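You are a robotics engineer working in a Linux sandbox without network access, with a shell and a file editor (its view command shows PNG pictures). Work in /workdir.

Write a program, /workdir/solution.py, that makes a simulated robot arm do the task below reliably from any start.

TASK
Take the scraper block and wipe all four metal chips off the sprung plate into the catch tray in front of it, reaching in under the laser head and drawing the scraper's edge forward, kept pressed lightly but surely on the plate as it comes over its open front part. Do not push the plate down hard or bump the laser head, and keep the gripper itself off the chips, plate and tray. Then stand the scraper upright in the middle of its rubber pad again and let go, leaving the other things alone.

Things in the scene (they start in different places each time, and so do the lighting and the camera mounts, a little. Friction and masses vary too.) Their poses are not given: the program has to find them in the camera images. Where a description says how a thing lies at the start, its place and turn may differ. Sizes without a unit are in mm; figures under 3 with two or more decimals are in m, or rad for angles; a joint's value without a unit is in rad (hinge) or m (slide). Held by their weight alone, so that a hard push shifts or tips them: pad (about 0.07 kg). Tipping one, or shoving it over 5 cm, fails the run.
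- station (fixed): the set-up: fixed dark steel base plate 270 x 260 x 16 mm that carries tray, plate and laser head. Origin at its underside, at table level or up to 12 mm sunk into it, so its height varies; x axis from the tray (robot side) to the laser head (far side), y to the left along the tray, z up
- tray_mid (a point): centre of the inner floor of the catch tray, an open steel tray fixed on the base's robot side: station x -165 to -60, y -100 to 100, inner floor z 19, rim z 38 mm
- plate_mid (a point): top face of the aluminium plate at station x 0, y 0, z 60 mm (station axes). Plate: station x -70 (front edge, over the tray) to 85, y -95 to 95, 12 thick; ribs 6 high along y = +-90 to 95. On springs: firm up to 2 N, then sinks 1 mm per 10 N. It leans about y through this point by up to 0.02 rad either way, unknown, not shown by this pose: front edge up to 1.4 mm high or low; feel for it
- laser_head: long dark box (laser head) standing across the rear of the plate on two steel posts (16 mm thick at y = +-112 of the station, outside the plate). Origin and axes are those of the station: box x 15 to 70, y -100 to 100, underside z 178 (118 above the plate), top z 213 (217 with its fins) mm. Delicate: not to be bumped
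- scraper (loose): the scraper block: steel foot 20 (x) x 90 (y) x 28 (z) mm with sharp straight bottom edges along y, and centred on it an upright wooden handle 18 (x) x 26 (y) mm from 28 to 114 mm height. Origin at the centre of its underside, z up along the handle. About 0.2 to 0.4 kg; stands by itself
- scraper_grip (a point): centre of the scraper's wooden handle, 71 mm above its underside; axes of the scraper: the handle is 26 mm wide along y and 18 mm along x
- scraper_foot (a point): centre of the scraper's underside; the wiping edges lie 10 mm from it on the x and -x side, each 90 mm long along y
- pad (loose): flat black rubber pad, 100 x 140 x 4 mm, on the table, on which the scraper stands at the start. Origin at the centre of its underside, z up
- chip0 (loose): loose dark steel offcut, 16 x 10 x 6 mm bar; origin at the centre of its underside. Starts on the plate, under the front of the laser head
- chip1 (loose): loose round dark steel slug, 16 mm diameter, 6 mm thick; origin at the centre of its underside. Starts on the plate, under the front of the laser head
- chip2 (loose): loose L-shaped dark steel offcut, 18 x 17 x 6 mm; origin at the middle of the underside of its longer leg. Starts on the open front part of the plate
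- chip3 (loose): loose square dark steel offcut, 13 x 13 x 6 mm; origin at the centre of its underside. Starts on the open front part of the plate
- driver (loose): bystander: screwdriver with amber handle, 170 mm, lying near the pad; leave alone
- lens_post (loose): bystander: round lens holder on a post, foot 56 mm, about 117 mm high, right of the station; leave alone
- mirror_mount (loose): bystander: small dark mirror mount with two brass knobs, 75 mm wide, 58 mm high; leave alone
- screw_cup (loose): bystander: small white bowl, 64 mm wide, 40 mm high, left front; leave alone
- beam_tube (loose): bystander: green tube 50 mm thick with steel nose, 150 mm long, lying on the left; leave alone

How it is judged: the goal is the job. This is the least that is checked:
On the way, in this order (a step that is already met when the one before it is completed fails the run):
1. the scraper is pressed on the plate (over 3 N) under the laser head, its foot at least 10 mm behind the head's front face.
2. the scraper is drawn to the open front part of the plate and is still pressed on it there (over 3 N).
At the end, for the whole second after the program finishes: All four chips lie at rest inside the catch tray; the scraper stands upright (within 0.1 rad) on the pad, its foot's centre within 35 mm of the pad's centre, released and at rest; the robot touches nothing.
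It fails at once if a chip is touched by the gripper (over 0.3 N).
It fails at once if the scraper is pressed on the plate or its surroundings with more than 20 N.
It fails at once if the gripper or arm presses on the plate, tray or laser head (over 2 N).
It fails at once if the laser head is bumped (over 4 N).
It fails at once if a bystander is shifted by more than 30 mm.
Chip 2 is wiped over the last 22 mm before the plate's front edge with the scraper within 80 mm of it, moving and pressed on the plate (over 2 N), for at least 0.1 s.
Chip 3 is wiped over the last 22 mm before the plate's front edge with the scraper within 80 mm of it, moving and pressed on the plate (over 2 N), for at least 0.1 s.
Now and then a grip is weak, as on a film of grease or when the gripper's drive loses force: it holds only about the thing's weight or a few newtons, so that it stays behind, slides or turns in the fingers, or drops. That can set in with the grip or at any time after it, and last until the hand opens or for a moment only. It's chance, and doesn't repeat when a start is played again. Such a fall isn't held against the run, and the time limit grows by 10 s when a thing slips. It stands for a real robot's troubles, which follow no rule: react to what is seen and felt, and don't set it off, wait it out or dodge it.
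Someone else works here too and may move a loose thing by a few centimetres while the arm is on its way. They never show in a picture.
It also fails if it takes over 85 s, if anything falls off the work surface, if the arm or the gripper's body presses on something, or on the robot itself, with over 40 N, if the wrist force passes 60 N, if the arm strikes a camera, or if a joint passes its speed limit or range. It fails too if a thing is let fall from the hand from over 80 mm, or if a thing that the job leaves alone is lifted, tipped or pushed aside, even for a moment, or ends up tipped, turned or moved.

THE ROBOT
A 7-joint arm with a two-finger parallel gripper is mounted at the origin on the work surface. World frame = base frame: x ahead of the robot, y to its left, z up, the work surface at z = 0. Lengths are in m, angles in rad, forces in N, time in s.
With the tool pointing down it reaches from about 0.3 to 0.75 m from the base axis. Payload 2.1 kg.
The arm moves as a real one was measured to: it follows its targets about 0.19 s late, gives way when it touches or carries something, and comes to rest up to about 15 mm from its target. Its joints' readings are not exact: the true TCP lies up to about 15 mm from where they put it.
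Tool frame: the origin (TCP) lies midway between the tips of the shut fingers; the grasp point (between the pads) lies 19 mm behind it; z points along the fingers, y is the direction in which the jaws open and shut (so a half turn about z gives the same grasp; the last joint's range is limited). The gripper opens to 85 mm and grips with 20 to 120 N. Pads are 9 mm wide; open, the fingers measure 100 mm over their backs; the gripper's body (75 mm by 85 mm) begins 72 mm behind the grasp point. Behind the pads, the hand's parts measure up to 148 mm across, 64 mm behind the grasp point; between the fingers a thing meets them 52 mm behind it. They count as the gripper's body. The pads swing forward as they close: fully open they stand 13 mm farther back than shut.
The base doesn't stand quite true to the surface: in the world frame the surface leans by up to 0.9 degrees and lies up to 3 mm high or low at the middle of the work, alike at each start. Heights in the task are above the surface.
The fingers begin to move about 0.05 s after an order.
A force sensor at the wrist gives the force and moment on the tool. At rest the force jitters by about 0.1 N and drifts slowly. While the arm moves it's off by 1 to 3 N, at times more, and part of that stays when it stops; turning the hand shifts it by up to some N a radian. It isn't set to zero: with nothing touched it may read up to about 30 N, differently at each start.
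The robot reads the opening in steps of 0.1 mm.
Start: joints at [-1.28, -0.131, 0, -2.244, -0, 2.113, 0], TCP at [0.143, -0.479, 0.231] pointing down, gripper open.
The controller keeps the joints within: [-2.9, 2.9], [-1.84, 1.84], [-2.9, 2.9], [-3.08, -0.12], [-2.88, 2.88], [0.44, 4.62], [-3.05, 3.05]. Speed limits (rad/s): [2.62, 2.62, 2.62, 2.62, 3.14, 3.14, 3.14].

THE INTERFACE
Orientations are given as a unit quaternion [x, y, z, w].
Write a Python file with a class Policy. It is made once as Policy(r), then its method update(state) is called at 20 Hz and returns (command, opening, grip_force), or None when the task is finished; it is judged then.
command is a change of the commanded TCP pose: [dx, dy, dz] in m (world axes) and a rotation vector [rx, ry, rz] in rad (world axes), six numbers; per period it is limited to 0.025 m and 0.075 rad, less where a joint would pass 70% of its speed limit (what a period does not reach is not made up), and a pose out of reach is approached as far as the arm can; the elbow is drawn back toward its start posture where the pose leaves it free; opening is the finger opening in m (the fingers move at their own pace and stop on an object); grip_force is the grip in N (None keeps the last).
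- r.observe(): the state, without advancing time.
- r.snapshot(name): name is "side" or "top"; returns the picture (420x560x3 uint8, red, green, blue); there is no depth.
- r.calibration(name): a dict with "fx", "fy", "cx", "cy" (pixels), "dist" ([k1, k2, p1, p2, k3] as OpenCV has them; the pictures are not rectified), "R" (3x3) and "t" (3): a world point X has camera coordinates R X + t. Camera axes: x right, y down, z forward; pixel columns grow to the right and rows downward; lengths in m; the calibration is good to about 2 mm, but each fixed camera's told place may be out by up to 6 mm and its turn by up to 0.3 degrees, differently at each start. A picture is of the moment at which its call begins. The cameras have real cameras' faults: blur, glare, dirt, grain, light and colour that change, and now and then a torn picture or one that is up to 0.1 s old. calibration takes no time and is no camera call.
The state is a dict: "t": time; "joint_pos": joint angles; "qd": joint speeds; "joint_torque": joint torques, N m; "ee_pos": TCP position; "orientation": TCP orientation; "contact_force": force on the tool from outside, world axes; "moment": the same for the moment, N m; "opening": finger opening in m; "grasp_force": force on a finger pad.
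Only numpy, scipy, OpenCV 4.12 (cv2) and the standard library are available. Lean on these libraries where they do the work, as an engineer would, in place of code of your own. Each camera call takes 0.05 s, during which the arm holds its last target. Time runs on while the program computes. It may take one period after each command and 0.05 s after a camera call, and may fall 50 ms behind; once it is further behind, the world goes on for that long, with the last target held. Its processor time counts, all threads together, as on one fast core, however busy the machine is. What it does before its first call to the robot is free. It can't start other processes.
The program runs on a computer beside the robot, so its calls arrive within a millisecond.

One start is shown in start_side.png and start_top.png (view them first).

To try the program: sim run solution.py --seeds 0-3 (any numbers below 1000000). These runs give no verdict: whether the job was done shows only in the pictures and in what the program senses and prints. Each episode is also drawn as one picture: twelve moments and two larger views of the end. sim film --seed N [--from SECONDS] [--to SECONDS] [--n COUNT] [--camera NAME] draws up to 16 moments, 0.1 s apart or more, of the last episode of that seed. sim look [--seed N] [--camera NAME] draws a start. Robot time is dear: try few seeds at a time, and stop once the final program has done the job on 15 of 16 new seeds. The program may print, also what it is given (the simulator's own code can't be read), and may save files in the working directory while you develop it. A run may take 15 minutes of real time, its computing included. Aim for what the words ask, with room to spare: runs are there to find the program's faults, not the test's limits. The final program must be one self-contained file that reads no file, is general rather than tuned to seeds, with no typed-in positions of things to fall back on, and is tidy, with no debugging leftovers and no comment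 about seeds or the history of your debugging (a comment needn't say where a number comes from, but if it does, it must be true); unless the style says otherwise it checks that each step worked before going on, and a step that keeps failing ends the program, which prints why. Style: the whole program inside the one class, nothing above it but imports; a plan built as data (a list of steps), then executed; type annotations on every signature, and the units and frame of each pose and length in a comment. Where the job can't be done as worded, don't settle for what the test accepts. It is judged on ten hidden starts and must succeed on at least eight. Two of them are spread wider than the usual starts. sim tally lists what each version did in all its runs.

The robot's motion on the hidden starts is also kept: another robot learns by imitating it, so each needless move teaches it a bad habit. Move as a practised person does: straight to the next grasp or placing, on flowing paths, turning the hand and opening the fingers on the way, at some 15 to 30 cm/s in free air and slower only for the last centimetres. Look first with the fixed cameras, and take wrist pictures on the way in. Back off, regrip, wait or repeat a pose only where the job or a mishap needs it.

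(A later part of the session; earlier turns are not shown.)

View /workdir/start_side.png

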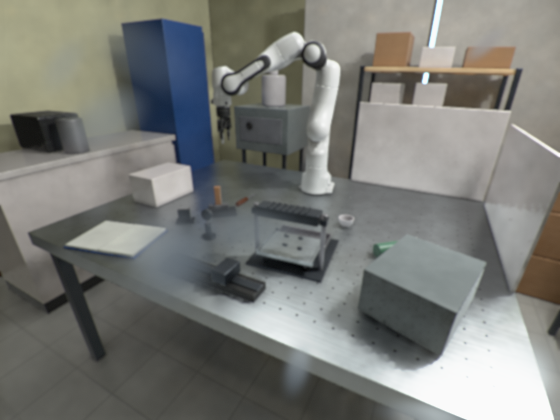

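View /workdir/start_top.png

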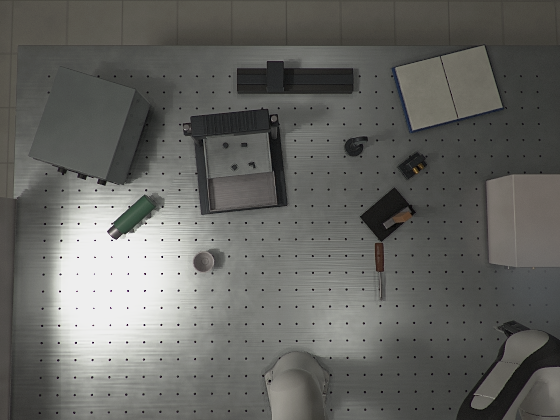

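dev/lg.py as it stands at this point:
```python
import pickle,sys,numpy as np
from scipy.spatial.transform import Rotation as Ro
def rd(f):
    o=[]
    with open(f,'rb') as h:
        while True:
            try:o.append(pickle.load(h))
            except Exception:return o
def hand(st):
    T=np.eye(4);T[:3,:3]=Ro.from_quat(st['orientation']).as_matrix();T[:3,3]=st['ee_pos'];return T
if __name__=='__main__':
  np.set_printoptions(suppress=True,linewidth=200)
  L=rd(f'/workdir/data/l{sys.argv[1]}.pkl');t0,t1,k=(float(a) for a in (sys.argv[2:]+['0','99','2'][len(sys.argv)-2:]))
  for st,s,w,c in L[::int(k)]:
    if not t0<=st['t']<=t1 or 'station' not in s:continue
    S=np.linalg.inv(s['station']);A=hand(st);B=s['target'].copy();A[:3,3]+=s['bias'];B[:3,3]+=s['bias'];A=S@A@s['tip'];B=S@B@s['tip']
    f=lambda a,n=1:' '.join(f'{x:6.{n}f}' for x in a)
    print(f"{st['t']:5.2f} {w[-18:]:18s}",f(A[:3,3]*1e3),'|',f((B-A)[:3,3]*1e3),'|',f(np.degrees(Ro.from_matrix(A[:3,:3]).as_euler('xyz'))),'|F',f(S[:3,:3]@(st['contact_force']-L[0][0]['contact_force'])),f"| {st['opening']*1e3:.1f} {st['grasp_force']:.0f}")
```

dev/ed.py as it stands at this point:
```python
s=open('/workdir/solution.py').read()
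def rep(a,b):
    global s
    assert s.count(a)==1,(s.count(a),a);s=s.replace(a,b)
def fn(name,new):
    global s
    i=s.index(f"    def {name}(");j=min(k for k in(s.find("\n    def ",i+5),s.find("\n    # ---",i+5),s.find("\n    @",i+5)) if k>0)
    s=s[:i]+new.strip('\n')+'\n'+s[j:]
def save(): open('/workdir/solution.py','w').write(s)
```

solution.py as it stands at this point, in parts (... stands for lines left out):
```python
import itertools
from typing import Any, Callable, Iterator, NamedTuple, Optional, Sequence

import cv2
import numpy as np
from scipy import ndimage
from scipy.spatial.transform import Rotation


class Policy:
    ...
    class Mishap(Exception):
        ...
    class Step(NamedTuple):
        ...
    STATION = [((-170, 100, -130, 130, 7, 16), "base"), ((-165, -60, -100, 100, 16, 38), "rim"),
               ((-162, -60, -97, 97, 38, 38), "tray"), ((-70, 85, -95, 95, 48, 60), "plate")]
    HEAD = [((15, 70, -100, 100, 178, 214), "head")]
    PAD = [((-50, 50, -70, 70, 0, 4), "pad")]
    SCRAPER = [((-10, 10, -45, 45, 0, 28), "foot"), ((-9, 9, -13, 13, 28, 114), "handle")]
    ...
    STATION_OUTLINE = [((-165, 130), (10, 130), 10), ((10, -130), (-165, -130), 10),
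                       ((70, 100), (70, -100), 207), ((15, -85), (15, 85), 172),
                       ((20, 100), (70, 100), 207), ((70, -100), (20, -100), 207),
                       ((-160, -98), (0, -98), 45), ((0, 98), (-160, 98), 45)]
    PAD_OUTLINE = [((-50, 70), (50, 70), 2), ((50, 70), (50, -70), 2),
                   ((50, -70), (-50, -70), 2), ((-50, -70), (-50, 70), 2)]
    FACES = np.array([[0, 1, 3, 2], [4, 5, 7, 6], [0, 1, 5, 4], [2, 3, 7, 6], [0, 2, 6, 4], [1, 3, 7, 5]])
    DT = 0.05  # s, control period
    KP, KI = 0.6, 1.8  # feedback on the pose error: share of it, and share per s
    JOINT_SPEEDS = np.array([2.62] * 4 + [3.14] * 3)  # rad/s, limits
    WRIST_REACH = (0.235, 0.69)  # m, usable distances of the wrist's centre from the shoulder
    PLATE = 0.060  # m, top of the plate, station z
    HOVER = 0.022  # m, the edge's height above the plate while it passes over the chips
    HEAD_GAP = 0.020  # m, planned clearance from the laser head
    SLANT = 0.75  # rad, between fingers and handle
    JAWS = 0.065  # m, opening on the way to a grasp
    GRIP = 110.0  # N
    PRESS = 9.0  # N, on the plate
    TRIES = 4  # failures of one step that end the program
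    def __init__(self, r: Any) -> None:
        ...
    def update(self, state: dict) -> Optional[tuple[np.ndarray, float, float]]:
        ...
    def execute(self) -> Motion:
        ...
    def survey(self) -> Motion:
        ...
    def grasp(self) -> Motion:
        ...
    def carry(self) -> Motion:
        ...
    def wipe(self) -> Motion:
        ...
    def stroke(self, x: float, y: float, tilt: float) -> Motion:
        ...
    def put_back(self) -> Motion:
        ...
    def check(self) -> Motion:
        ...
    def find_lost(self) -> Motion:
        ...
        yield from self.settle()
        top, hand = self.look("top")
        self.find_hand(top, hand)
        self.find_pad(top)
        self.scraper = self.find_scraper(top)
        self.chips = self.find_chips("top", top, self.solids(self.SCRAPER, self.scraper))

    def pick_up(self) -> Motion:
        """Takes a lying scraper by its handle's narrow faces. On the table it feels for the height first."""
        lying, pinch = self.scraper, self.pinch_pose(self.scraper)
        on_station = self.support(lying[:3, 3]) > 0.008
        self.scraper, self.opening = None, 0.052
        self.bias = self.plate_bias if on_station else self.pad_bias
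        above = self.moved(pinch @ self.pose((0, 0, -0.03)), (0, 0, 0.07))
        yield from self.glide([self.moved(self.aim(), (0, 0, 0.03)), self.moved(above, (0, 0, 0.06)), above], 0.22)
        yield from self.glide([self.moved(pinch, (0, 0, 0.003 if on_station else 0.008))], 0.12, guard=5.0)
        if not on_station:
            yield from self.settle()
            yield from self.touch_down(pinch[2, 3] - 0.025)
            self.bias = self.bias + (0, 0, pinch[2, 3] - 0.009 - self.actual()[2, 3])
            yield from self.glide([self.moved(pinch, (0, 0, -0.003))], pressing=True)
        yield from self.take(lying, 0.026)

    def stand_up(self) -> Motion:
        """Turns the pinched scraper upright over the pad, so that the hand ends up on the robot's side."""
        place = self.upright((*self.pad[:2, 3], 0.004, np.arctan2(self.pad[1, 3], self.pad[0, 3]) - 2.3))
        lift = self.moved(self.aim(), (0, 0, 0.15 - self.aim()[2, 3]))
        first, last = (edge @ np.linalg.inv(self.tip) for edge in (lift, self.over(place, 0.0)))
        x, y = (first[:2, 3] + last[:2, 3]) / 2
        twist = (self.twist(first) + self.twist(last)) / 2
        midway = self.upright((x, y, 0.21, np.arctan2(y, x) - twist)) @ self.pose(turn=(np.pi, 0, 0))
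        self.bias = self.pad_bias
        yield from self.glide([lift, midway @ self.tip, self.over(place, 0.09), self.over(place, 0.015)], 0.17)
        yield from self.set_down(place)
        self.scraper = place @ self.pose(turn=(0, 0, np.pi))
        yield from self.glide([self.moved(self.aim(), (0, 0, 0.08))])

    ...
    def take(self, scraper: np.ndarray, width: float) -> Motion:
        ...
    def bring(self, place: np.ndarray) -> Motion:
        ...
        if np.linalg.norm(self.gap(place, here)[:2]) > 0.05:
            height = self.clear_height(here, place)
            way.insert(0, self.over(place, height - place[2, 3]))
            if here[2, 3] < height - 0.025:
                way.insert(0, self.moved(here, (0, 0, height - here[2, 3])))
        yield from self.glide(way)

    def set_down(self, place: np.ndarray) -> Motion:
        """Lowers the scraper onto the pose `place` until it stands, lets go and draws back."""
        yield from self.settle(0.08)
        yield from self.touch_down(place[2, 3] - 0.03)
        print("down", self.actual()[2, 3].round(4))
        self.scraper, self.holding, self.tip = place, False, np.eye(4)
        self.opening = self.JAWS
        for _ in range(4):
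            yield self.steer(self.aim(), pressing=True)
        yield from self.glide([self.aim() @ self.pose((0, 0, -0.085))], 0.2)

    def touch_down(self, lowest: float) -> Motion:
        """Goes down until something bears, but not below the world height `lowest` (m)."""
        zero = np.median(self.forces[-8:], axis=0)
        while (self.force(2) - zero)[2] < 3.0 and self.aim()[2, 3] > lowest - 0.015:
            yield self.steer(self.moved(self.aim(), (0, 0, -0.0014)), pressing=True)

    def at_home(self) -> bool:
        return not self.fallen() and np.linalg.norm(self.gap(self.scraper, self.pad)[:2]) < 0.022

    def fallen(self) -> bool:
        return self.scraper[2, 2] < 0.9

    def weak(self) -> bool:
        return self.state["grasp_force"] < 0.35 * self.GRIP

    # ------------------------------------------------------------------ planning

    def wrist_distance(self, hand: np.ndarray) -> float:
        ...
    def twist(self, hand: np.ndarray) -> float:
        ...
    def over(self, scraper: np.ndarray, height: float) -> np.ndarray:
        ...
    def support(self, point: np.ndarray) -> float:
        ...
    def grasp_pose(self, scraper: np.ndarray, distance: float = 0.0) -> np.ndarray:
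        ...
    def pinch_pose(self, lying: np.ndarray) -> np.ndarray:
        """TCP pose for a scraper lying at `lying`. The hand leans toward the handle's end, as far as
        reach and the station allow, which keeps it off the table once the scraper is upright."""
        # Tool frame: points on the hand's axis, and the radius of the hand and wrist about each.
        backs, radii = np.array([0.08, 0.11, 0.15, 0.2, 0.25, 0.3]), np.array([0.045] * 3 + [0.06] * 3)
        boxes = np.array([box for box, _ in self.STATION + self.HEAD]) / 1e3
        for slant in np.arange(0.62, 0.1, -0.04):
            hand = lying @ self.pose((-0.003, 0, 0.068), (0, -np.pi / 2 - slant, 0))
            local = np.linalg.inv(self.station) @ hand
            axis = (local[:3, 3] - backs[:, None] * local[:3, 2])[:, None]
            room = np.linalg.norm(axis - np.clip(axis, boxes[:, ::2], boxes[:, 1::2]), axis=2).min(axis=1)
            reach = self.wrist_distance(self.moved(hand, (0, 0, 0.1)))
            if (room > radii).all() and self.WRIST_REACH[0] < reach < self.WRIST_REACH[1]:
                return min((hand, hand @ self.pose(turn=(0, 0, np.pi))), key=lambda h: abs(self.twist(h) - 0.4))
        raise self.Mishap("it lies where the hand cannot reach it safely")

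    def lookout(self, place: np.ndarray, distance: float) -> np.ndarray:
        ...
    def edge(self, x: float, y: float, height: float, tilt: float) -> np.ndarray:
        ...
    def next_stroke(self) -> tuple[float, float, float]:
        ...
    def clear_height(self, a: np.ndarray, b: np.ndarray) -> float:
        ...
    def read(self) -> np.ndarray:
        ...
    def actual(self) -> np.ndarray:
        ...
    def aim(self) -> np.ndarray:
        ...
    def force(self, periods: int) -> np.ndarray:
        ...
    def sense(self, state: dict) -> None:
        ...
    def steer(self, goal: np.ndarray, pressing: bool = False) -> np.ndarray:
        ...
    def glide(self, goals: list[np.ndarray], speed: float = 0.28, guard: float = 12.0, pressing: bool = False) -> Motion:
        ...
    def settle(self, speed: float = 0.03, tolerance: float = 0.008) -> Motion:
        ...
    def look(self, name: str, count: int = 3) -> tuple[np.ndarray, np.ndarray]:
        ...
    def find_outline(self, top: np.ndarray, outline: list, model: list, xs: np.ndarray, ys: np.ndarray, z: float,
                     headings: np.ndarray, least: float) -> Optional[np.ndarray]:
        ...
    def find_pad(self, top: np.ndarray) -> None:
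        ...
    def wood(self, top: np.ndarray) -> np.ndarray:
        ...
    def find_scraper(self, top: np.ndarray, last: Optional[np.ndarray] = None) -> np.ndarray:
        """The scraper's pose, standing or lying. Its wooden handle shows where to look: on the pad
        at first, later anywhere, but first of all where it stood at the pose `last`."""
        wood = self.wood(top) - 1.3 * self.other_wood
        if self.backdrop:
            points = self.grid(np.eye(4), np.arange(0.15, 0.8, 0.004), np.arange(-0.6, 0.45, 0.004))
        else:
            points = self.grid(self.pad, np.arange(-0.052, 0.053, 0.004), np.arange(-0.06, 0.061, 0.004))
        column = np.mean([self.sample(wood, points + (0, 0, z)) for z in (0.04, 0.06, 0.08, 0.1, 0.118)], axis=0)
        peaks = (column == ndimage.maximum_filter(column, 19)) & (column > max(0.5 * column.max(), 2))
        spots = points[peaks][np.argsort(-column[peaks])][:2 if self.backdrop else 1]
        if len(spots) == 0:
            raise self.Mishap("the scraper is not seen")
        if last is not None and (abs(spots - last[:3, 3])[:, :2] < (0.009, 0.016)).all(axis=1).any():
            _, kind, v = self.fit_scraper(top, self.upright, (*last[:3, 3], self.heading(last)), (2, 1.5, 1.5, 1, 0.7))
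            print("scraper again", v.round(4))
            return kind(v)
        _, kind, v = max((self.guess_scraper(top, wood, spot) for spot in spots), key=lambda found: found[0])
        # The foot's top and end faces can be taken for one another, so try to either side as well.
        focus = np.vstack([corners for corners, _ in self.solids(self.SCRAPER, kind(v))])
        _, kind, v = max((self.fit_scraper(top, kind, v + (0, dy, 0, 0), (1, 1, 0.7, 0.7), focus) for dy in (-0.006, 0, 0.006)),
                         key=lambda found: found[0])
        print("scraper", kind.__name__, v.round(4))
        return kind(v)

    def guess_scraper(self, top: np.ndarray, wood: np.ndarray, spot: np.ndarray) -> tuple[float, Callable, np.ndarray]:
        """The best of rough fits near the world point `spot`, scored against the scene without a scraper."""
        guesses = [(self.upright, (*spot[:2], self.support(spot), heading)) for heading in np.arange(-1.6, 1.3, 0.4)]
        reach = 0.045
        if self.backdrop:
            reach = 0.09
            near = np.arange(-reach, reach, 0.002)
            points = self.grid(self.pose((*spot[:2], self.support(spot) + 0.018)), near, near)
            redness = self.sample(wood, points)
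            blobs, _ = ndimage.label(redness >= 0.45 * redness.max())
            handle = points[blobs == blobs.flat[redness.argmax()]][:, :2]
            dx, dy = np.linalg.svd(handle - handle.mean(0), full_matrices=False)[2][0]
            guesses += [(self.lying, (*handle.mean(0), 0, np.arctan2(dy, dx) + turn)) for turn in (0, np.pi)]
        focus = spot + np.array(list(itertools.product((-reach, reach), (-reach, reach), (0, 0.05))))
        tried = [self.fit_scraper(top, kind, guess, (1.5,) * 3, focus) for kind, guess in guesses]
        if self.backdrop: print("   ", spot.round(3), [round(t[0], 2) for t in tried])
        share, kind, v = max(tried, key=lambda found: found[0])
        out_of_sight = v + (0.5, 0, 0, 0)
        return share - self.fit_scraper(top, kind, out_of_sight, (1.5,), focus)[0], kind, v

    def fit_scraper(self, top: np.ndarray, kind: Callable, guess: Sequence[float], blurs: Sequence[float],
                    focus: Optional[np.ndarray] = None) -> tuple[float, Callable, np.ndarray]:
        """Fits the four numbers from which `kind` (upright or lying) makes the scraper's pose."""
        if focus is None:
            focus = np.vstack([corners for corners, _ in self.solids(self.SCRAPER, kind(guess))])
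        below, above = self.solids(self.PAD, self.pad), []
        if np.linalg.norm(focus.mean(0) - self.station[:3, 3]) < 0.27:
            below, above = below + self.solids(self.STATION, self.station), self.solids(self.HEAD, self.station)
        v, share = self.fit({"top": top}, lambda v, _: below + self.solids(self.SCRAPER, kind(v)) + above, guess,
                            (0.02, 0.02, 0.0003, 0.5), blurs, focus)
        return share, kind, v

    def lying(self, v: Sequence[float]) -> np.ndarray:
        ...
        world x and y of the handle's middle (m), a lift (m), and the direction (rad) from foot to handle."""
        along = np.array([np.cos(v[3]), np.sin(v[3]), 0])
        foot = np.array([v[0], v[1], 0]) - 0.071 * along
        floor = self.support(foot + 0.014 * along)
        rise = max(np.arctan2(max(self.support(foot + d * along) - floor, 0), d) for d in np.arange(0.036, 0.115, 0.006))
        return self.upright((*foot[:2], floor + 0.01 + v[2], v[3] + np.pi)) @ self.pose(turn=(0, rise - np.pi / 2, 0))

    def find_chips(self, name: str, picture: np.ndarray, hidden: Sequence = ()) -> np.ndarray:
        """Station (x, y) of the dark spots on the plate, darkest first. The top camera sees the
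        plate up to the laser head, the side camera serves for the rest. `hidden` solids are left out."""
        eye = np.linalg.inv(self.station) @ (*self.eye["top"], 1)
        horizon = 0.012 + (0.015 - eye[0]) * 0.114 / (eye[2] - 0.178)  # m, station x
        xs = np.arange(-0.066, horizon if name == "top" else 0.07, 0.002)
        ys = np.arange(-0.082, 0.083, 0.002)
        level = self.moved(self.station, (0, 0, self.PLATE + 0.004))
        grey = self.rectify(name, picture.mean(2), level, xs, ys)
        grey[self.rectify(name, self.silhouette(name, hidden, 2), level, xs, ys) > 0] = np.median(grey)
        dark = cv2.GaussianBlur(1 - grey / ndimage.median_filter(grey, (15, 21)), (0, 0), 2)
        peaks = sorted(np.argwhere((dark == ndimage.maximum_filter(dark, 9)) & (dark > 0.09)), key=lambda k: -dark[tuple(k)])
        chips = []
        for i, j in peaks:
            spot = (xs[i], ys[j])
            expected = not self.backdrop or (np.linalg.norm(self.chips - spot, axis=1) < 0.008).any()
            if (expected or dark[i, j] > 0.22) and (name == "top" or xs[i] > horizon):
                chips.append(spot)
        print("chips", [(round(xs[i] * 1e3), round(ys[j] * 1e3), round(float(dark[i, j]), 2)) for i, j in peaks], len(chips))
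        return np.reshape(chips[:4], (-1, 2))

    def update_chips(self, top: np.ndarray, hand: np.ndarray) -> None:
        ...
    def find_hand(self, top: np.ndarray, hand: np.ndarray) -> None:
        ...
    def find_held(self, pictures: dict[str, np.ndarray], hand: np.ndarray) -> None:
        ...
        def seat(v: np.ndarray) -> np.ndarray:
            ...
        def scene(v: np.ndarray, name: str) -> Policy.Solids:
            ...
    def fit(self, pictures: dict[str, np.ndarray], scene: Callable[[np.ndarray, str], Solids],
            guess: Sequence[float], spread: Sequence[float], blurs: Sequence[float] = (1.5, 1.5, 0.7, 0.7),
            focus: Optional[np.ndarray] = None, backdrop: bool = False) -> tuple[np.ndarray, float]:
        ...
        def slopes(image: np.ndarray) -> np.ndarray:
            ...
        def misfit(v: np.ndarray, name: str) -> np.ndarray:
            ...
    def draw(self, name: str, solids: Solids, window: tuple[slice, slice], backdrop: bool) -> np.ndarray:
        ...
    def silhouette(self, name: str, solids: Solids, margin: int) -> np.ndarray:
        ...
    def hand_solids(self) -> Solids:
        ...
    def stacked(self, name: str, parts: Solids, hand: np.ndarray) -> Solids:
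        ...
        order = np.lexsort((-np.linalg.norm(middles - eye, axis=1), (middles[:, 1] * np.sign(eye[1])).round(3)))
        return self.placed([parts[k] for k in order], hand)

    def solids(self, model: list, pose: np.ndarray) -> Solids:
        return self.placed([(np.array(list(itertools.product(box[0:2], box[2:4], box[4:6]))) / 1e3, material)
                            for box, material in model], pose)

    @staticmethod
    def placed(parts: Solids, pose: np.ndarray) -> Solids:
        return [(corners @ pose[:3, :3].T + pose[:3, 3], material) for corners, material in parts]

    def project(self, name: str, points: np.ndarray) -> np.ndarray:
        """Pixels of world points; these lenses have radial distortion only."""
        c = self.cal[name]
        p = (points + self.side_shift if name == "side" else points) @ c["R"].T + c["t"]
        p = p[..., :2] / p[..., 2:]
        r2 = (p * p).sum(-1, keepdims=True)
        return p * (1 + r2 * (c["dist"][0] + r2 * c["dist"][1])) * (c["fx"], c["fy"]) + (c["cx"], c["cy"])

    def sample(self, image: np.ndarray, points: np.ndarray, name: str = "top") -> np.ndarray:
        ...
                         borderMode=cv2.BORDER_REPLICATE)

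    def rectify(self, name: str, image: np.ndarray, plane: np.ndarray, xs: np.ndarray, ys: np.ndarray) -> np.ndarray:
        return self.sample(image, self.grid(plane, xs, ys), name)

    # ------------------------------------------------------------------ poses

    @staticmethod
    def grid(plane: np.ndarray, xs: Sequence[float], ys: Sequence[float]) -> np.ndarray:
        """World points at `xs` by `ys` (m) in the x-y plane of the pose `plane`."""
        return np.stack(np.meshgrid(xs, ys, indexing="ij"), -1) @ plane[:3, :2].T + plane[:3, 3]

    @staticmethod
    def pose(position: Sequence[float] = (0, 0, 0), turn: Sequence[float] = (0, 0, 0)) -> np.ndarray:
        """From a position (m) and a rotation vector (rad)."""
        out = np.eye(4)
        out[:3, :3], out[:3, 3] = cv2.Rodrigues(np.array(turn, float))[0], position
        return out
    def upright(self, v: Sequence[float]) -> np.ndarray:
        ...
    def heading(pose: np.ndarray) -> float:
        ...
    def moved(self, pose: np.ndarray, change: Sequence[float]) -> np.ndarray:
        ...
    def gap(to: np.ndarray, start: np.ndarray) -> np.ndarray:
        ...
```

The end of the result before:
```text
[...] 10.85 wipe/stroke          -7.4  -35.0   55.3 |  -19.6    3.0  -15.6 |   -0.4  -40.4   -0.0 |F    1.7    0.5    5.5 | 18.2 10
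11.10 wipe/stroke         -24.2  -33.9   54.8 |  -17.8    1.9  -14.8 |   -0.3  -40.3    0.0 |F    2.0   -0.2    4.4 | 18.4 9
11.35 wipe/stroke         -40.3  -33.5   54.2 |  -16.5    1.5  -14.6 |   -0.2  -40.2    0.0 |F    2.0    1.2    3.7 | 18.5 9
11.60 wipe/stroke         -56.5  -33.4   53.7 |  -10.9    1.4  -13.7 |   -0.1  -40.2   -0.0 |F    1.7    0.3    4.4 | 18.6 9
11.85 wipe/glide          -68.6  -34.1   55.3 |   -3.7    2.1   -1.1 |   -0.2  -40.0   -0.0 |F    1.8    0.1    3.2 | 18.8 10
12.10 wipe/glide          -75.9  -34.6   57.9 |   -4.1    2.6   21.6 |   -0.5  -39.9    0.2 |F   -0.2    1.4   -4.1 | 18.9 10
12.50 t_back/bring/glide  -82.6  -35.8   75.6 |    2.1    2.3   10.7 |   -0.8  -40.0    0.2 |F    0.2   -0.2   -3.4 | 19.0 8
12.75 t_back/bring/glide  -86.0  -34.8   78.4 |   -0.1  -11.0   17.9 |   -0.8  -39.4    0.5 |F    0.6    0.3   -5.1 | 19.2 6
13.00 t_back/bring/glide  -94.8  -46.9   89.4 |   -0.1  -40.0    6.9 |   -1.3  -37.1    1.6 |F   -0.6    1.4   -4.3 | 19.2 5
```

```bash
cd /workdir/dev; OMP_NUM_THREADS=1 python3 - <<'E'
from lg import *
np.set_printoptions(suppress=True,linewidth=220,precision=2)
for s,a,b in((16,24.2,26.8),(17,22.5,24.3),(17,31.5,33.8)):
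  L=rd(f'../data/l{s}.pkl');print(s,L[-1][1]['station'][:3,3])
  for st,sn,w,c in L[::2]:
    if a<st['t']<b: print(f"{st['t']:5.2f}",w[-14:],hand(st)[:3,2],(st['ee_pos']*1e3).round(),(sn['target'][:3,3]*1e3).round(),(st['contact_force']-L[0][0]['contact_force']).round(1),round(st['opening']*1e3,1),round(st['grasp_force']))
E
cat pv.py | head -40; cd ..; sim film --seed 16 --from 19 --to 27 --n 4 --camera top
```

```text
16 [ 0.65 -0.02 -0.01]
24.26 pick_up/settle [ 0.03 -0.34 -0.94] [ 508. -159.   40.] [ 510. -160.   36.] [ 0.1 -0.1  0.7] 52.0 0
24.36 pick_up/settle [ 0.03 -0.34 -0.94] [ 509. -159.   37.] [ 510. -160.   36.] [-0.  -0.1  0.9] 52.0 0
24.46 _up/touch_down [ 0.03 -0.34 -0.94] [ 509. -159.   35.] [ 510. -160.   33.] [-0.5 -0.1  0. ] 52.0 0
24.56 _up/touch_down [ 0.03 -0.34 -0.94] [ 509. -160.   35.] [ 510. -160.   30.] [-0.5 -0.1  0.1] 52.0 0
24.66 _up/touch_down [ 0.03 -0.34 -0.94] [ 510. -160.   35.] [ 510. -160.   27.] [-0.4 -0.1  0.9] 52.0 0
24.76 _up/touch_down [ 0.03 -0.34 -0.94] [ 510. -160.   33.] [ 510. -160.   25.] [-0.1 -0.1  0.7] 52.0 0
24.86 _up/touch_down [ 0.03 -0.34 -0.94] [ 509. -160.   31.] [ 510. -160.   22.] [-0.4 -0.4  0.8] 52.0 0
24.96 _up/touch_down [ 0.03 -0.34 -0.94] [ 509. -159.   28.] [ 510. -160.   19.] [-0.4 -0.4  0.2] 52.0 0
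25.06 _up/touch_down [ 0.03 -0.34 -0.94] [ 509. -159.   24.] [ 510. -160.   16.] [-0.4 -0.1  0.3] 52.0 0
25.16 _up/touch_down [ 0.03 -0.34 -0.94] [ 509. -159.   21.] [ 510. -160.   13.] [-0.7  0.   0.7] 52.0 0
25.26 _up/touch_down [ 0.03 -0.34 -0.94] [ 509. -159.   19.] [ 510. -160.   11.] [-0.8 -0.   0.6] 52.0 0
25.36 _up/touch_down [ 0.03 -0.34 -0.94] [ 509. -160.   16.] [ 510. -160.    8.] [-0.9 -0.2  0.4] 52.0 0
25.46 _up/touch_down [ 0.03 -0.34 -0.94] [ 509. -160.   13.] [ 510. -160.    5.] [-0.9 -0.3  0.7] 52.0 0
25.56 _up/touch_down [ 0.03 -0.34 -0.94] [ 509. -160.   10.] [ 510. -160.    2.] [-0.2 -0.5 -0.1] 52.0 0
25.66 _up/touch_down [ 0.03 -0.34 -0.94] [ 509. -160.    8.] [ 510. -160.   -1.] [-0.6 -0.4  0.6] 52.0 0
25.76 pick_up/glide [ 0.03 -0.34 -0.94] [ 510. -160.    5.] [ 510. -160.   -1.] [-5.7  3.2 12.3] 52.0 6
25.86 pick_up/glide [ 0.03 -0.34 -0.94] [ 510. -160.    5.] [ 510. -160.    4.] [-5.9  2.4  8. ] 52.0 4
25.96 pick_up/glide [ 0.03 -0.35 -0.94] [ 510. -160.    6.] [ 510. -160.   10.] [-5.8  2.   6.1] 52.0 3
26.06 pick_up/glide [ 0.03 -0.35 -0.94] [ 510. -160.    6.] [ 510. -160.   11.] [-5.6  1.9  5.1] 52.0 2
26.16 up/take/settle [ 0.03 -0.35 -0.94] [ 510. -160.    6.] [ 510. -160.   11.] [-0.3  0.3  0.4] 52.0 0
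26.26 pick_up/take [ 0.04 -0.35 -0.94] [ 512. -161.    7.] [ 510. -160.   11.] [-0.1 -0.7  0.2] 52.0 0
26.36 pick_up/take [ 0.04 -0.35 -0.94] [ 513. -162.    8.] [ 510. -160.   11.] [ 0.1 -0.2 -0.1] 46.1 0
26.46 pick_up/take [ 0.04 -0.35 -0.94] [ 513. -162.    8.] [ 510. -160.   11.] [ 0.9 -0.1  1.3] 31.0 1
26.56 pick_up/take [ 0.04 -0.35 -0.94] [ 514. -161.    9.] [ 510. -160.   11.] [-1.  -0.4  2.9] 16.7 54
26.66 ind_lost/glide [ 0.04 -0.34 -0.94] [ 514. -161.   10.] [ 510. -160.   15.] [-0.1 -0.1 -1.2] 15.3 107
26.76 ind_lost/glide [ 0.04 -0.34 -0.94] [ 514. -161.   10.] [ 510. -160.   23.] [-0.2  0.   0.4] 28.8 0
17 [ 0.67  0.04 -0.01]
22.56 pick_up/glide [ 0.09  0.56 -0.82] [ 428. -101.  127.] [ 434. -103.  103.] [-0.2  0.5  1.2] 52.0 0
22.66 pick_up/glide [ 0.09  0.56 -0.82] [ 427. -101.  114.] [ 434. -103.  102.] [ 0.6  0.7 -0.1] 52.0 0
22.76 pick_up/glide [ 0.09  0.57 -0.82] [ 426. -101.  104.] [ 434. -102.   98.] [ 0.2  0.1 -0.4] 52.0 0
22.86 pick_up/glide [ 0.09  0.57 -0.81] [ 426. -101.   99.] [ 434. -101.   91.] [-0.5  0.5 -0.2] 52.0 0
22.96 pick_up/glide [ 0.09  0.57 -0.81] [ 428. -101.   97.] [434. -99.  82.] [-0.1 -0.3  0.3] 52.0 0
23.06 pick_up/glide [ 0.1   0.57 -0.82] [ 432. -101.   95.] [435. -97.  71.] [0.2 0.5 1.4] 52.0 0
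23.16 pick_up/glide [ 0.1   0.57 -0.82] [435. -99.  90.] [435. -94.  59.] [0.5 0.1 1.6] 52.0 0
23.26 pick_up/glide [ 0.1   0.57 -0.82] [436. -96.  80.] [435. -92.  47.] [ 0.8 -0.4  1.8] 52.0 0
23.36 pick_up/glide [ 0.1   0.57 -0.82] [436. -94.  66.] [436. -90.  37.] [0.1 0.7 0.7] 52.0 0
23.46 pick_up/glide [ 0.1   0.57 -0.81] [435. -92.  51.] [436. -88.  27.] [0.7 0.3 0.1] 52.0 0
23.56 pick_up/glide [ 0.09  0.58 -0.81] [434. -89.  37.] [436. -87.  20.] [-1.  -0.8 -0.2] 52.0 0
23.66 pick_up/glide [ 0.09  0.58 -0.81] [433. -87.  26.] [436. -86.  18.] [-1.9 -3.9 10.9] 52.0 0
23.76 pick_up/glide [ 0.09  0.58 -0.81] [434. -87.  22.] [436. -89.  32.] [ 0.4 -1.   1.6] 52.0 0
23.86 pick_up/glide [ 0.09  0.58 -0.81] [435. -86.  21.] [435. -93.  53.] [-0.5 -0.   0.7] 52.0 0
23.96 pick_up/glide [ 0.1   0.57 -0.81] [438. -88.  23.] [435. -98.  76.] [ 0.1  0.2 -0.7] 52.0 0
24.06 pick_up/glide [ 0.11  0.58 -0.81] [441. -91.  35.] [ 434. -101.   95.] [ 1.5  0.3 -2. ] 52.0 0
24.16 pick_up/glide [ 0.11  0.58 -0.8 ] [443. -96.  58.] [ 434. -103.  102.] [ 1.7 -0.6 -2.6] 52.0 0
24.26 ind_lost/glide [ 0.11  0.58 -0.81] [ 443. -102.   85.] [ 434. -103.  106.] [ 1.5 -2.1  0.6] 52.0 0
17 [ 0.67  0.04 -0.01]
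31.54 pick_up/glide [-0.08 -0.58 -0.81] [433. -75.  44.] [435. -77.  24.] [-0.3 -0.3 -0. ] 52.0 0
31.64 pick_up/glide [-0.08 -0.58 -0.81] [430. -76.  32.] [435. -78.  19.] [-0.8 -0.6 -0.5] 52.0 0
31.74 pick_up/glide [-0.08 -0.58 -0.81] [430. -78.  24.] [435. -79.  17.] [-0.6 -0.8 -0.6] 52.0 0
31.84 pick_up/settle [-0.08 -0.58 -0.81] [431. -78.  19.] [435. -79.  17.] [-0.2 -0.4 -0.4] 52.0 0
31.94 _up/touch_down [-0.07 -0.58 -0.81] [433. -78.  17.] [435. -79.  15.] [ 0.3 -0.3 -0.3] 52.0 0
32.04 _up/touch_down [-0.07 -0.58 -0.81] [435. -79.  17.] [435. -79.  13.] [ 0.3 -0.4 -0. ] 52.0 0
32.14 _up/touch_down [-0.07 -0.58 -0.81] [436. -79.  16.] [435. -79.  10.] [ 0.2 -0.4 -0. ] 52.0 0
32.24 _up/touch_down [-0.07 -0.58 -0.81] [436. -79.  15.] [435. -79.   7.] [ 0.6 -0.2  0.1] 52.0 0
32.34 _up/touch_down [-0.07 -0.58 -0.81] [436. -80.  13.] [435. -79.   4.] [ 0.5  0.  -0.3] 52.0 0
32.44 _up/touch_down [-0.07 -0.58 -0.81] [436. -80.  11.] [435. -79.   1.] [0.6 0.2 0.3] 52.0 0
32.54 _up/touch_down [-0.07 -0.58 -0.81] [435. -79.   8.] [435. -79.  -1.] [ 0.3 -0.1 -0.3] 52.0 0
32.64 _up/touch_down [-0.07 -0.58 -0.81] [435. -79.   5.] [435. -79.  -4.] [-0.1  0.5  0.3] 52.0 0
32.74 pick_up/glide [-0.07 -0.58 -0.81] [435. -79.   3.] [435. -79.  -5.] [-2.9  0.5  5.1] 52.0 2
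32.84 pick_up/glide [-0.06 -0.58 -0.81] [435. -79.   3.] [435. -79.   0.] [-2.4  1.1  4.7] 52.0 2
32.94 pick_up/glide [-0.06 -0.59 -0.81] [435. -79.   3.] [435. -79.   7.] [-3.3  1.5  3.9] 52.0 2
33.04 pick_up/glide [-0.06 -0.59 -0.81] [435. -79.   3.] [435. -79.   9.] [-2.1  0.8  3.3] 52.0 2
33.14 up/take/settle [-0.07 -0.59 -0.81] [435. -79.   4.] [435. -79.   9.] [-0.2  0.2 -0. ] 52.0 0
33.24 up/take/settle [-0.06 -0.58 -0.81] [436. -79.   4.] [435. -79.   9.] [ 0.7 -0.1 -0.4] 52.0 0
33.34 up/take/settle [-0.06 -0.58 -0.81] [437. -80.   5.] [435. -79.   9.] [ 0.2 -0.7 -0.2] 52.0 0
33.44 pick_up/take [-0.06 -0.58 -0.81] [437. -80.   7.] [435. -79.   9.] [ 0.5 -0.8  0. ] 52.0 0
33.54 pick_up/take [-0.06 -0.58 -0.81] [438. -80.   8.] [435. -79.   9.] [ 0.2 -0.4 -0.4] 38.6 0
33.64 pick_up/take [-0.06 -0.58 -0.81] [438. -79.   9.] [435. -79.   9.] [-0.1 -0.1 -0.2] 23.6 0
33.74 ind_lost/glide [-0.06 -0.58 -0.81] [438. -78.   9.] [435. -79.  10.] [ 0.1 -0.1 -1. ] 14.9 108
import sys,cv2;sys.path.insert(0,'/workdir')
from lg import *
from v2 import overlay,mosaic
from solution import Policy
def mk(cal,st,s):
    class R:
        calibration=lambda _,n:cal[n]
        observe=lambda _:st
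    p=Policy(R());p.__dict__.update(s);return p
if __name__=='__main__':
  P=rd(f'/workdir/data/p{sys.argv[1]}.pkl');T={'top':[],'side':[]}
  for n,st,im,s,cal in P[6:]:
    p=mk(cal,st,s);H=p.moved(p.read(),p.bias)
    T[n].append(overlay(p,n,im,[],H[:3,3]+[0,0,.02*(n=='side')],45,5))
    cv2.circle(T[n][-1],(225,225),2,(0,255,0),-1)
  k=[int(a) for a in sys.argv[2:]]
  mosaic([T[n][i] for n in T for i in k],len(k),'/tmp/a.png')
picture: /workdir/pics/part_6_16.png
```

```bash
cd /workdir/dev; OMP_NUM_THREADS=1 python3 - <<'E'
from pv import *
T=[]
for sd,c in ((16,(.505,-.157,.02)),(17,(.43,-.066,.02))):
    P=[x for x in rd(f'/workdir/data/p{sd}.pkl') if x[0]=='top' and x[1]['t']>17]
    for i in (1,4,7):
        n,st,im,s,cal=P[i];p=mk(cal,st,s);T.append(overlay(p,n,im,[],np.array(c),40,5))
mosaic(T,3,'/tmp/a.png')
E
```

View /tmp/a.png

View /workdir/pics/film_67_17.png

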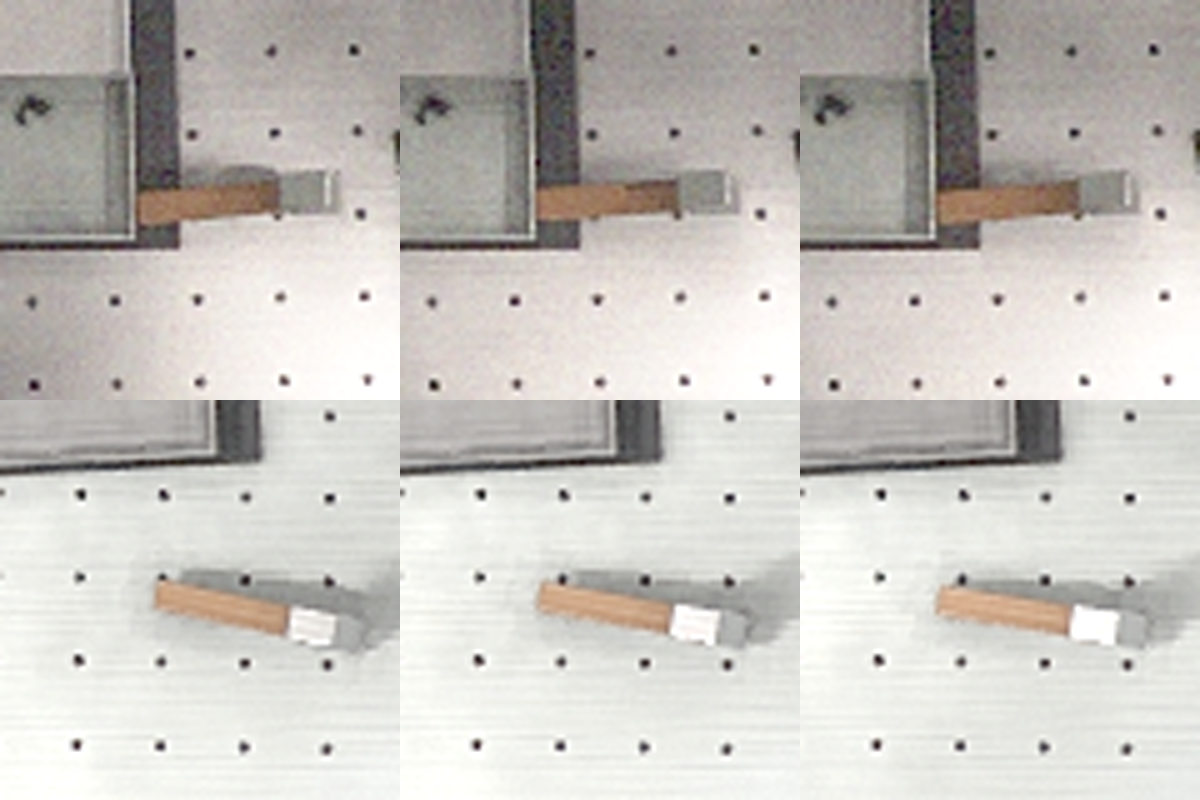

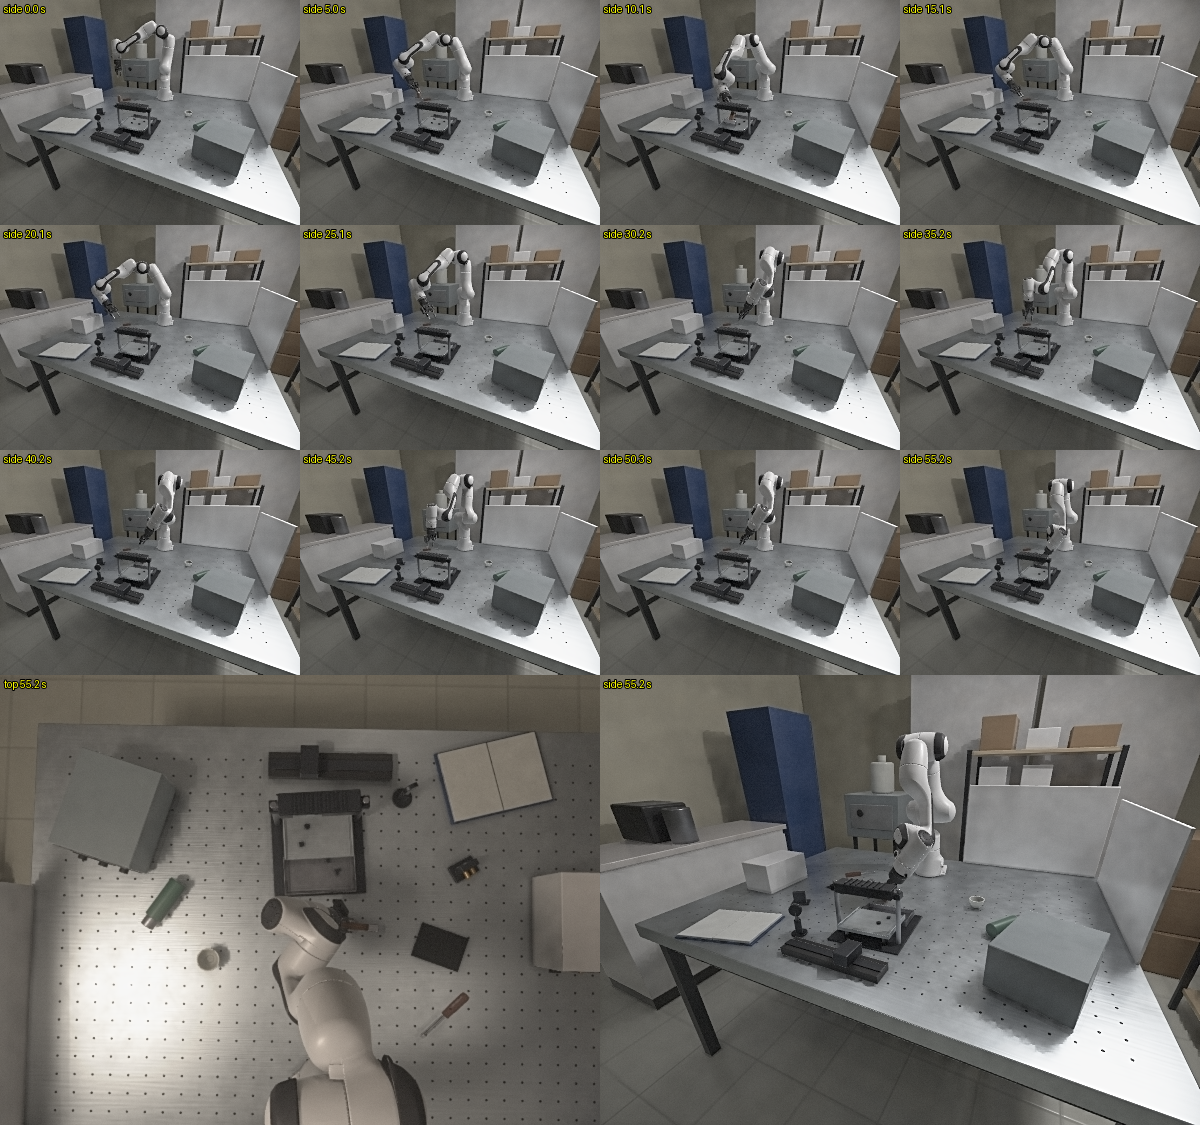

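```bash
cd /workdir/dev; OMP_NUM_THREADS=1 python3 - <<'E'
from ed import *
rep('''import itertools
''','''import itertools
from functools import partial
''')
fn('pick_up','''
    def pick_up(self) -> Motion:
        """Takes a fallen scraper by its handle. Close to the table it feels for the height first."""
        lying, pinch = self.scraper, self.pinch_pose(self.scraper)
        low = pinch[2, 3] < 0.013
        self.scraper, self.opening = None, 0.052
        self.bias = self.plate_bias if self.support(lying[:3, 3]) > 0.008 else self.pad_bias
        above = self.moved(pinch @ self.pose((0, 0, -0.03)), (0, 0, 0.07))
        yield from self.glide([self.moved(self.aim(), (0, 0, 0.03)), self.moved(above, (0, 0, 0.06)), above], 0.22)
        yield from self.glide([self.moved(pinch, (0, 0, 0.008 if low else 0.002))], 0.12, guard=5.0)
        if low:
            yield from self.settle()
            yield from self.touch_down(pinch[2, 3] - 0.03)
            self.bias = self.bias + (0, 0, pinch[2, 3] - 0.009 - self.actual()[2, 3])
            yield from self.glide([self.moved(pinch, (0, 0, -0.003))], pressing=True)
        yield from self.take(lying, 0.026 if self.flat(lying) else 0.018)
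''')
rep('''        place = self.upright((*self.pad[:2, 3], 0.004, np.arctan2(self.pad[1, 3], self.pad[0, 3]) - 2.3))
''','''        turn = 2.3 if self.flat(self.scraper) else 0.2
        place = self.upright((*self.pad[:2, 3], 0.004, np.arctan2(self.pad[1, 3], self.pad[0, 3]) - turn))
''')
rep('''        self.scraper = place @ self.pose(turn=(0, 0, np.pi))
''','''        if turn > np.pi / 2:
            self.scraper = place @ self.pose(turn=(0, 0, np.pi))
''')
fn('set_down','''
    def set_down(self, place: np.ndarray) -> Motion:
        """Lowers the scraper onto the pose `place` until it stands, lets go and draws back."""
        yield from self.settle(0.08)
        lowest = place[2, 3] - 0.045
        yield from self.touch_down(lowest)
        print("down", self.actual()[2, 3].round(4))
        self.scraper = place if self.aim()[2, 3] > lowest else None
        self.holding, self.tip, self.opening = False, np.eye(4), self.JAWS
        for _ in range(4):
            yield self.steer(self.aim(), pressing=True)
        yield from self.glide([self.aim() @ self.pose((0, 0, -0.085))], 0.2)
        if self.scraper is None:
            raise self.Mishap("the scraper was not felt to touch the pad")
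''')
rep("self.aim()[2, 3] > lowest - 0.015:","self.aim()[2, 3] > lowest:")
rep('''    def weak(self)''','''    @staticmethod
    def flat(lying: np.ndarray) -> bool:
        """Whether a fallen scraper is on its broad side, not on its foot's end."""
        return lying[2, 0] > 0.5

    def weak(self)''')
rep('''        for slant in np.arange(0.62, 0.1, -0.04):
            hand = lying @ self.pose((-0.003, 0, 0.068), (0, -np.pi / 2 - slant, 0))
''','''        if self.flat(lying):
            grip, most = lying @ self.pose((-0.003, 0, 0.068)), 0.62
        else:
            grip, most = lying @ self.pose((0, 0.006, 0.068), (0, 0, -np.pi / 2)), 0.46
        for slant in np.arange(most, 0.1, -0.04):
            hand = grip @ self.pose(turn=(0, -np.pi / 2 - slant, 0))
''')
rep('''            handle = points[blobs == blobs.flat[redness.argmax()]][:, :2]
            dx, dy = np.linalg.svd(handle - handle.mean(0), full_matrices=False)[2][0]
            guesses += [(self.lying, (*handle.mean(0), 0, np.arctan2(dy, dx) + turn)) for turn in (0, np.pi)]
''','''            handle = points[blobs == blobs.flat[redness.argmax()]]
            dx, dy, _ = np.linalg.svd(handle - handle.mean(0), full_matrices=False)[2][0]
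            sight = self.eye["top"] - handle.mean(0)
            for kind, higher in ((self.lying, 0), (partial(self.on_end, True), 0.02), (partial(self.on_end, False), 0.036)):
                x, y, _ = handle.mean(0) + sight * higher / sight[2]
                guesses += [(kind, (x, y, 0, np.arctan2(dy, dx) + turn)) for turn in (0, np.pi)]
''')
rep('''print("scraper", kind.__name__, v.round(4))''','''print("scraper", kind(v)[2,:3].round(2), v.round(4))''')
rep('''    def find_chips(''','''    def on_end(self, tipped: bool, v: Sequence[float]) -> np.ndarray:
        """Pose of a scraper on its foot's end, y down, the handle level or `tipped` onto whatever is
        under it. The numbers are those of `lying`."""
        middle, along = np.array([v[0], v[1], 0]), np.array([np.cos(v[3]), np.sin(v[3]), 0])
        floor = self.support(middle - 0.056 * along)
        droop = np.arctan2(0.032 + floor - self.support(middle + 0.034 * along), 0.086) if tipped else 0.0
        x, y, _ = middle - (0.043 * np.cos(droop) + 0.045 * np.sin(droop)) * along
        corner = self.upright((x, y, floor + v[2], v[3] + np.pi)) @ self.pose(turn=(0, -droop - np.pi / 2, 0))
        return corner @ self.pose((0.045, 0, -0.028), (0, 0, np.pi / 2))

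    def find_chips(''')
rep("from which `kind` (upright or lying) makes","from which `kind` (upright, lying or on end) makes")
save()
E
cat > t18.py <<'E'
from pv import *
import time
T=[]
for sd,t0 in ((16,17),(17,17),(18,17),(13,7),(14,7),(12,19)):
    A=rd(f'/workdir/data/p{sd}.pkl');P=[x for x in A if x[0]=='top' and x[1]['t']>t0]
    for i in (1,4) if sd in(16,17) else (1,):
        n,st,im,s,cal=P[i];p=mk(cal,st,s)
        b=np.median([x[2] for x in A if x[0]=='top'][:3],0).astype('f4');p.backdrop={'top':b}
        s0=rd(f'/workdir/data/l{sd}.pkl')[1][1]['scraper']
        p.other_wood=cv2.dilate(np.maximum(p.wood(b),0),np.ones((3,3)))*(p.silhouette('top',p.solids(p.SCRAPER,s0),5)==0)
        t=time.time();S=p.find_scraper(im.astype('f4'));print(sd,time.time()-t)
        if S[2,2]<.9:
            try:print(p.pinch_pose(S)[:3,2:].T.round(3).tolist())
            except Exception as e:print(e)
        T.append(overlay(p,n,im,p.solids(p.SCRAPER,S),S[:3,3]+S[:3,2]*.05,32,5))
mosaic(T,4,'/tmp/a.png')
E
OMP_NUM_THREADS=1 python3 t18.py
```

View /tmp/a.png

```text
    [ 0.498 -0.148  0.   ] [0.46, 0.39, 0.39, 0.44, 0.57, 0.54, 0.38, 0.44, 0.56, 0.6, 0.57, 0.62, 0.58, 0.61]
scraper [ 0.   -0.97 -0.25] [ 0.503  -0.1624 -0.      1.6215]
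16 1.7874574661254883
[[0.033, -0.654, -0.756], [0.503, -0.167, 0.028]]
    [ 0.498 -0.152  0.   ] [0.48, 0.43, 0.43, 0.49, 0.56, 0.52, 0.4, 0.48, 0.53, 0.58, 0.58, 0.63, 0.59, 0.63]
scraper [ 0.   -0.97 -0.25] [ 0.5039 -0.1609  0.      1.5955]
16 1.1972310543060303
[[0.016, -0.655, -0.756], [0.504, -0.165, 0.028]]
    [ 0.426 -0.072  0.   ] [0.03, 0.04, 0.03, 0.09, 0.09, 0.05, 0.02, 0.03, 0.14, 0.14, 0.08, 0.13, 0.08, 0.11]
scraper [1. 0. 0.] [ 0.4332 -0.0779 -0.     -1.73  ]
17 0.909088134765625
[[0.092, 0.574, -0.814], [0.434, -0.075, 0.007]]
    [ 0.426 -0.06   0.   ] [0.46, 0.46, 0.45, 0.49, 0.51, 0.48, 0.45, 0.46, 0.55, 0.56, 0.5, 0.57, 0.51, 0.54]
scraper [ 0.   -0.94 -0.35] [ 0.4271 -0.0687  0.      1.3598]
17 1.0118560791015625
[[-0.153, -0.712, -0.685], [0.426, -0.073, 0.023]]
    [ 0.33 -0.08  0.  ] [0.33, 0.33, 0.32, 0.32, 0.32, 0.32, 0.33, 0.33, 0.37, 0.69, 0.36, 0.4, 0.35, 0.45]
scraper [1. 0. 0.] [ 0.3543 -0.0827 -0.      3.3004]
18 0.8099582195281982
[[0.177, 0.028, -0.984], [0.357, -0.082, 0.007]]
    [ 0.562 -0.096  0.   ] [0.59, 0.59, 0.61, 0.61, 0.66, 0.66, 0.59, 0.59, 0.75, 0.63, 0.61, 0.61, 0.62, 0.61]
scraper [1. 0. 0.] [ 0.5828 -0.118  -0.     -0.6293]
13 1.4412543773651123
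[[-0.47, 0.342, -0.814], [0.58, -0.116, 0.007]]
    [ 0.622 -0.296  0.   ] [0.15, 0.16, 0.18, 0.15, 0.15, 0.14, 0.15, 0.15, 0.32, 0.29, 0.18, 0.28, 0.24, 0.25]
scraper [1. 0. 0.] [ 0.628  -0.3174  0.      0.3847]
14 0.7085800170898438
[[-0.309, -0.125, -0.943], [0.625, -0.319, 0.011]]
    [ 0.462 -0.084  0.   ] [0.71, 0.7, 0.67, 0.77, 0.79, 0.72, 0.7, 0.71, 0.77, 0.66, 0.77, 0.76, 0.76, 0.76]
scraper [0. 0. 1.] [ 0.463  -0.0849 -0.     -0.0969]
12 0.996039628982544
```

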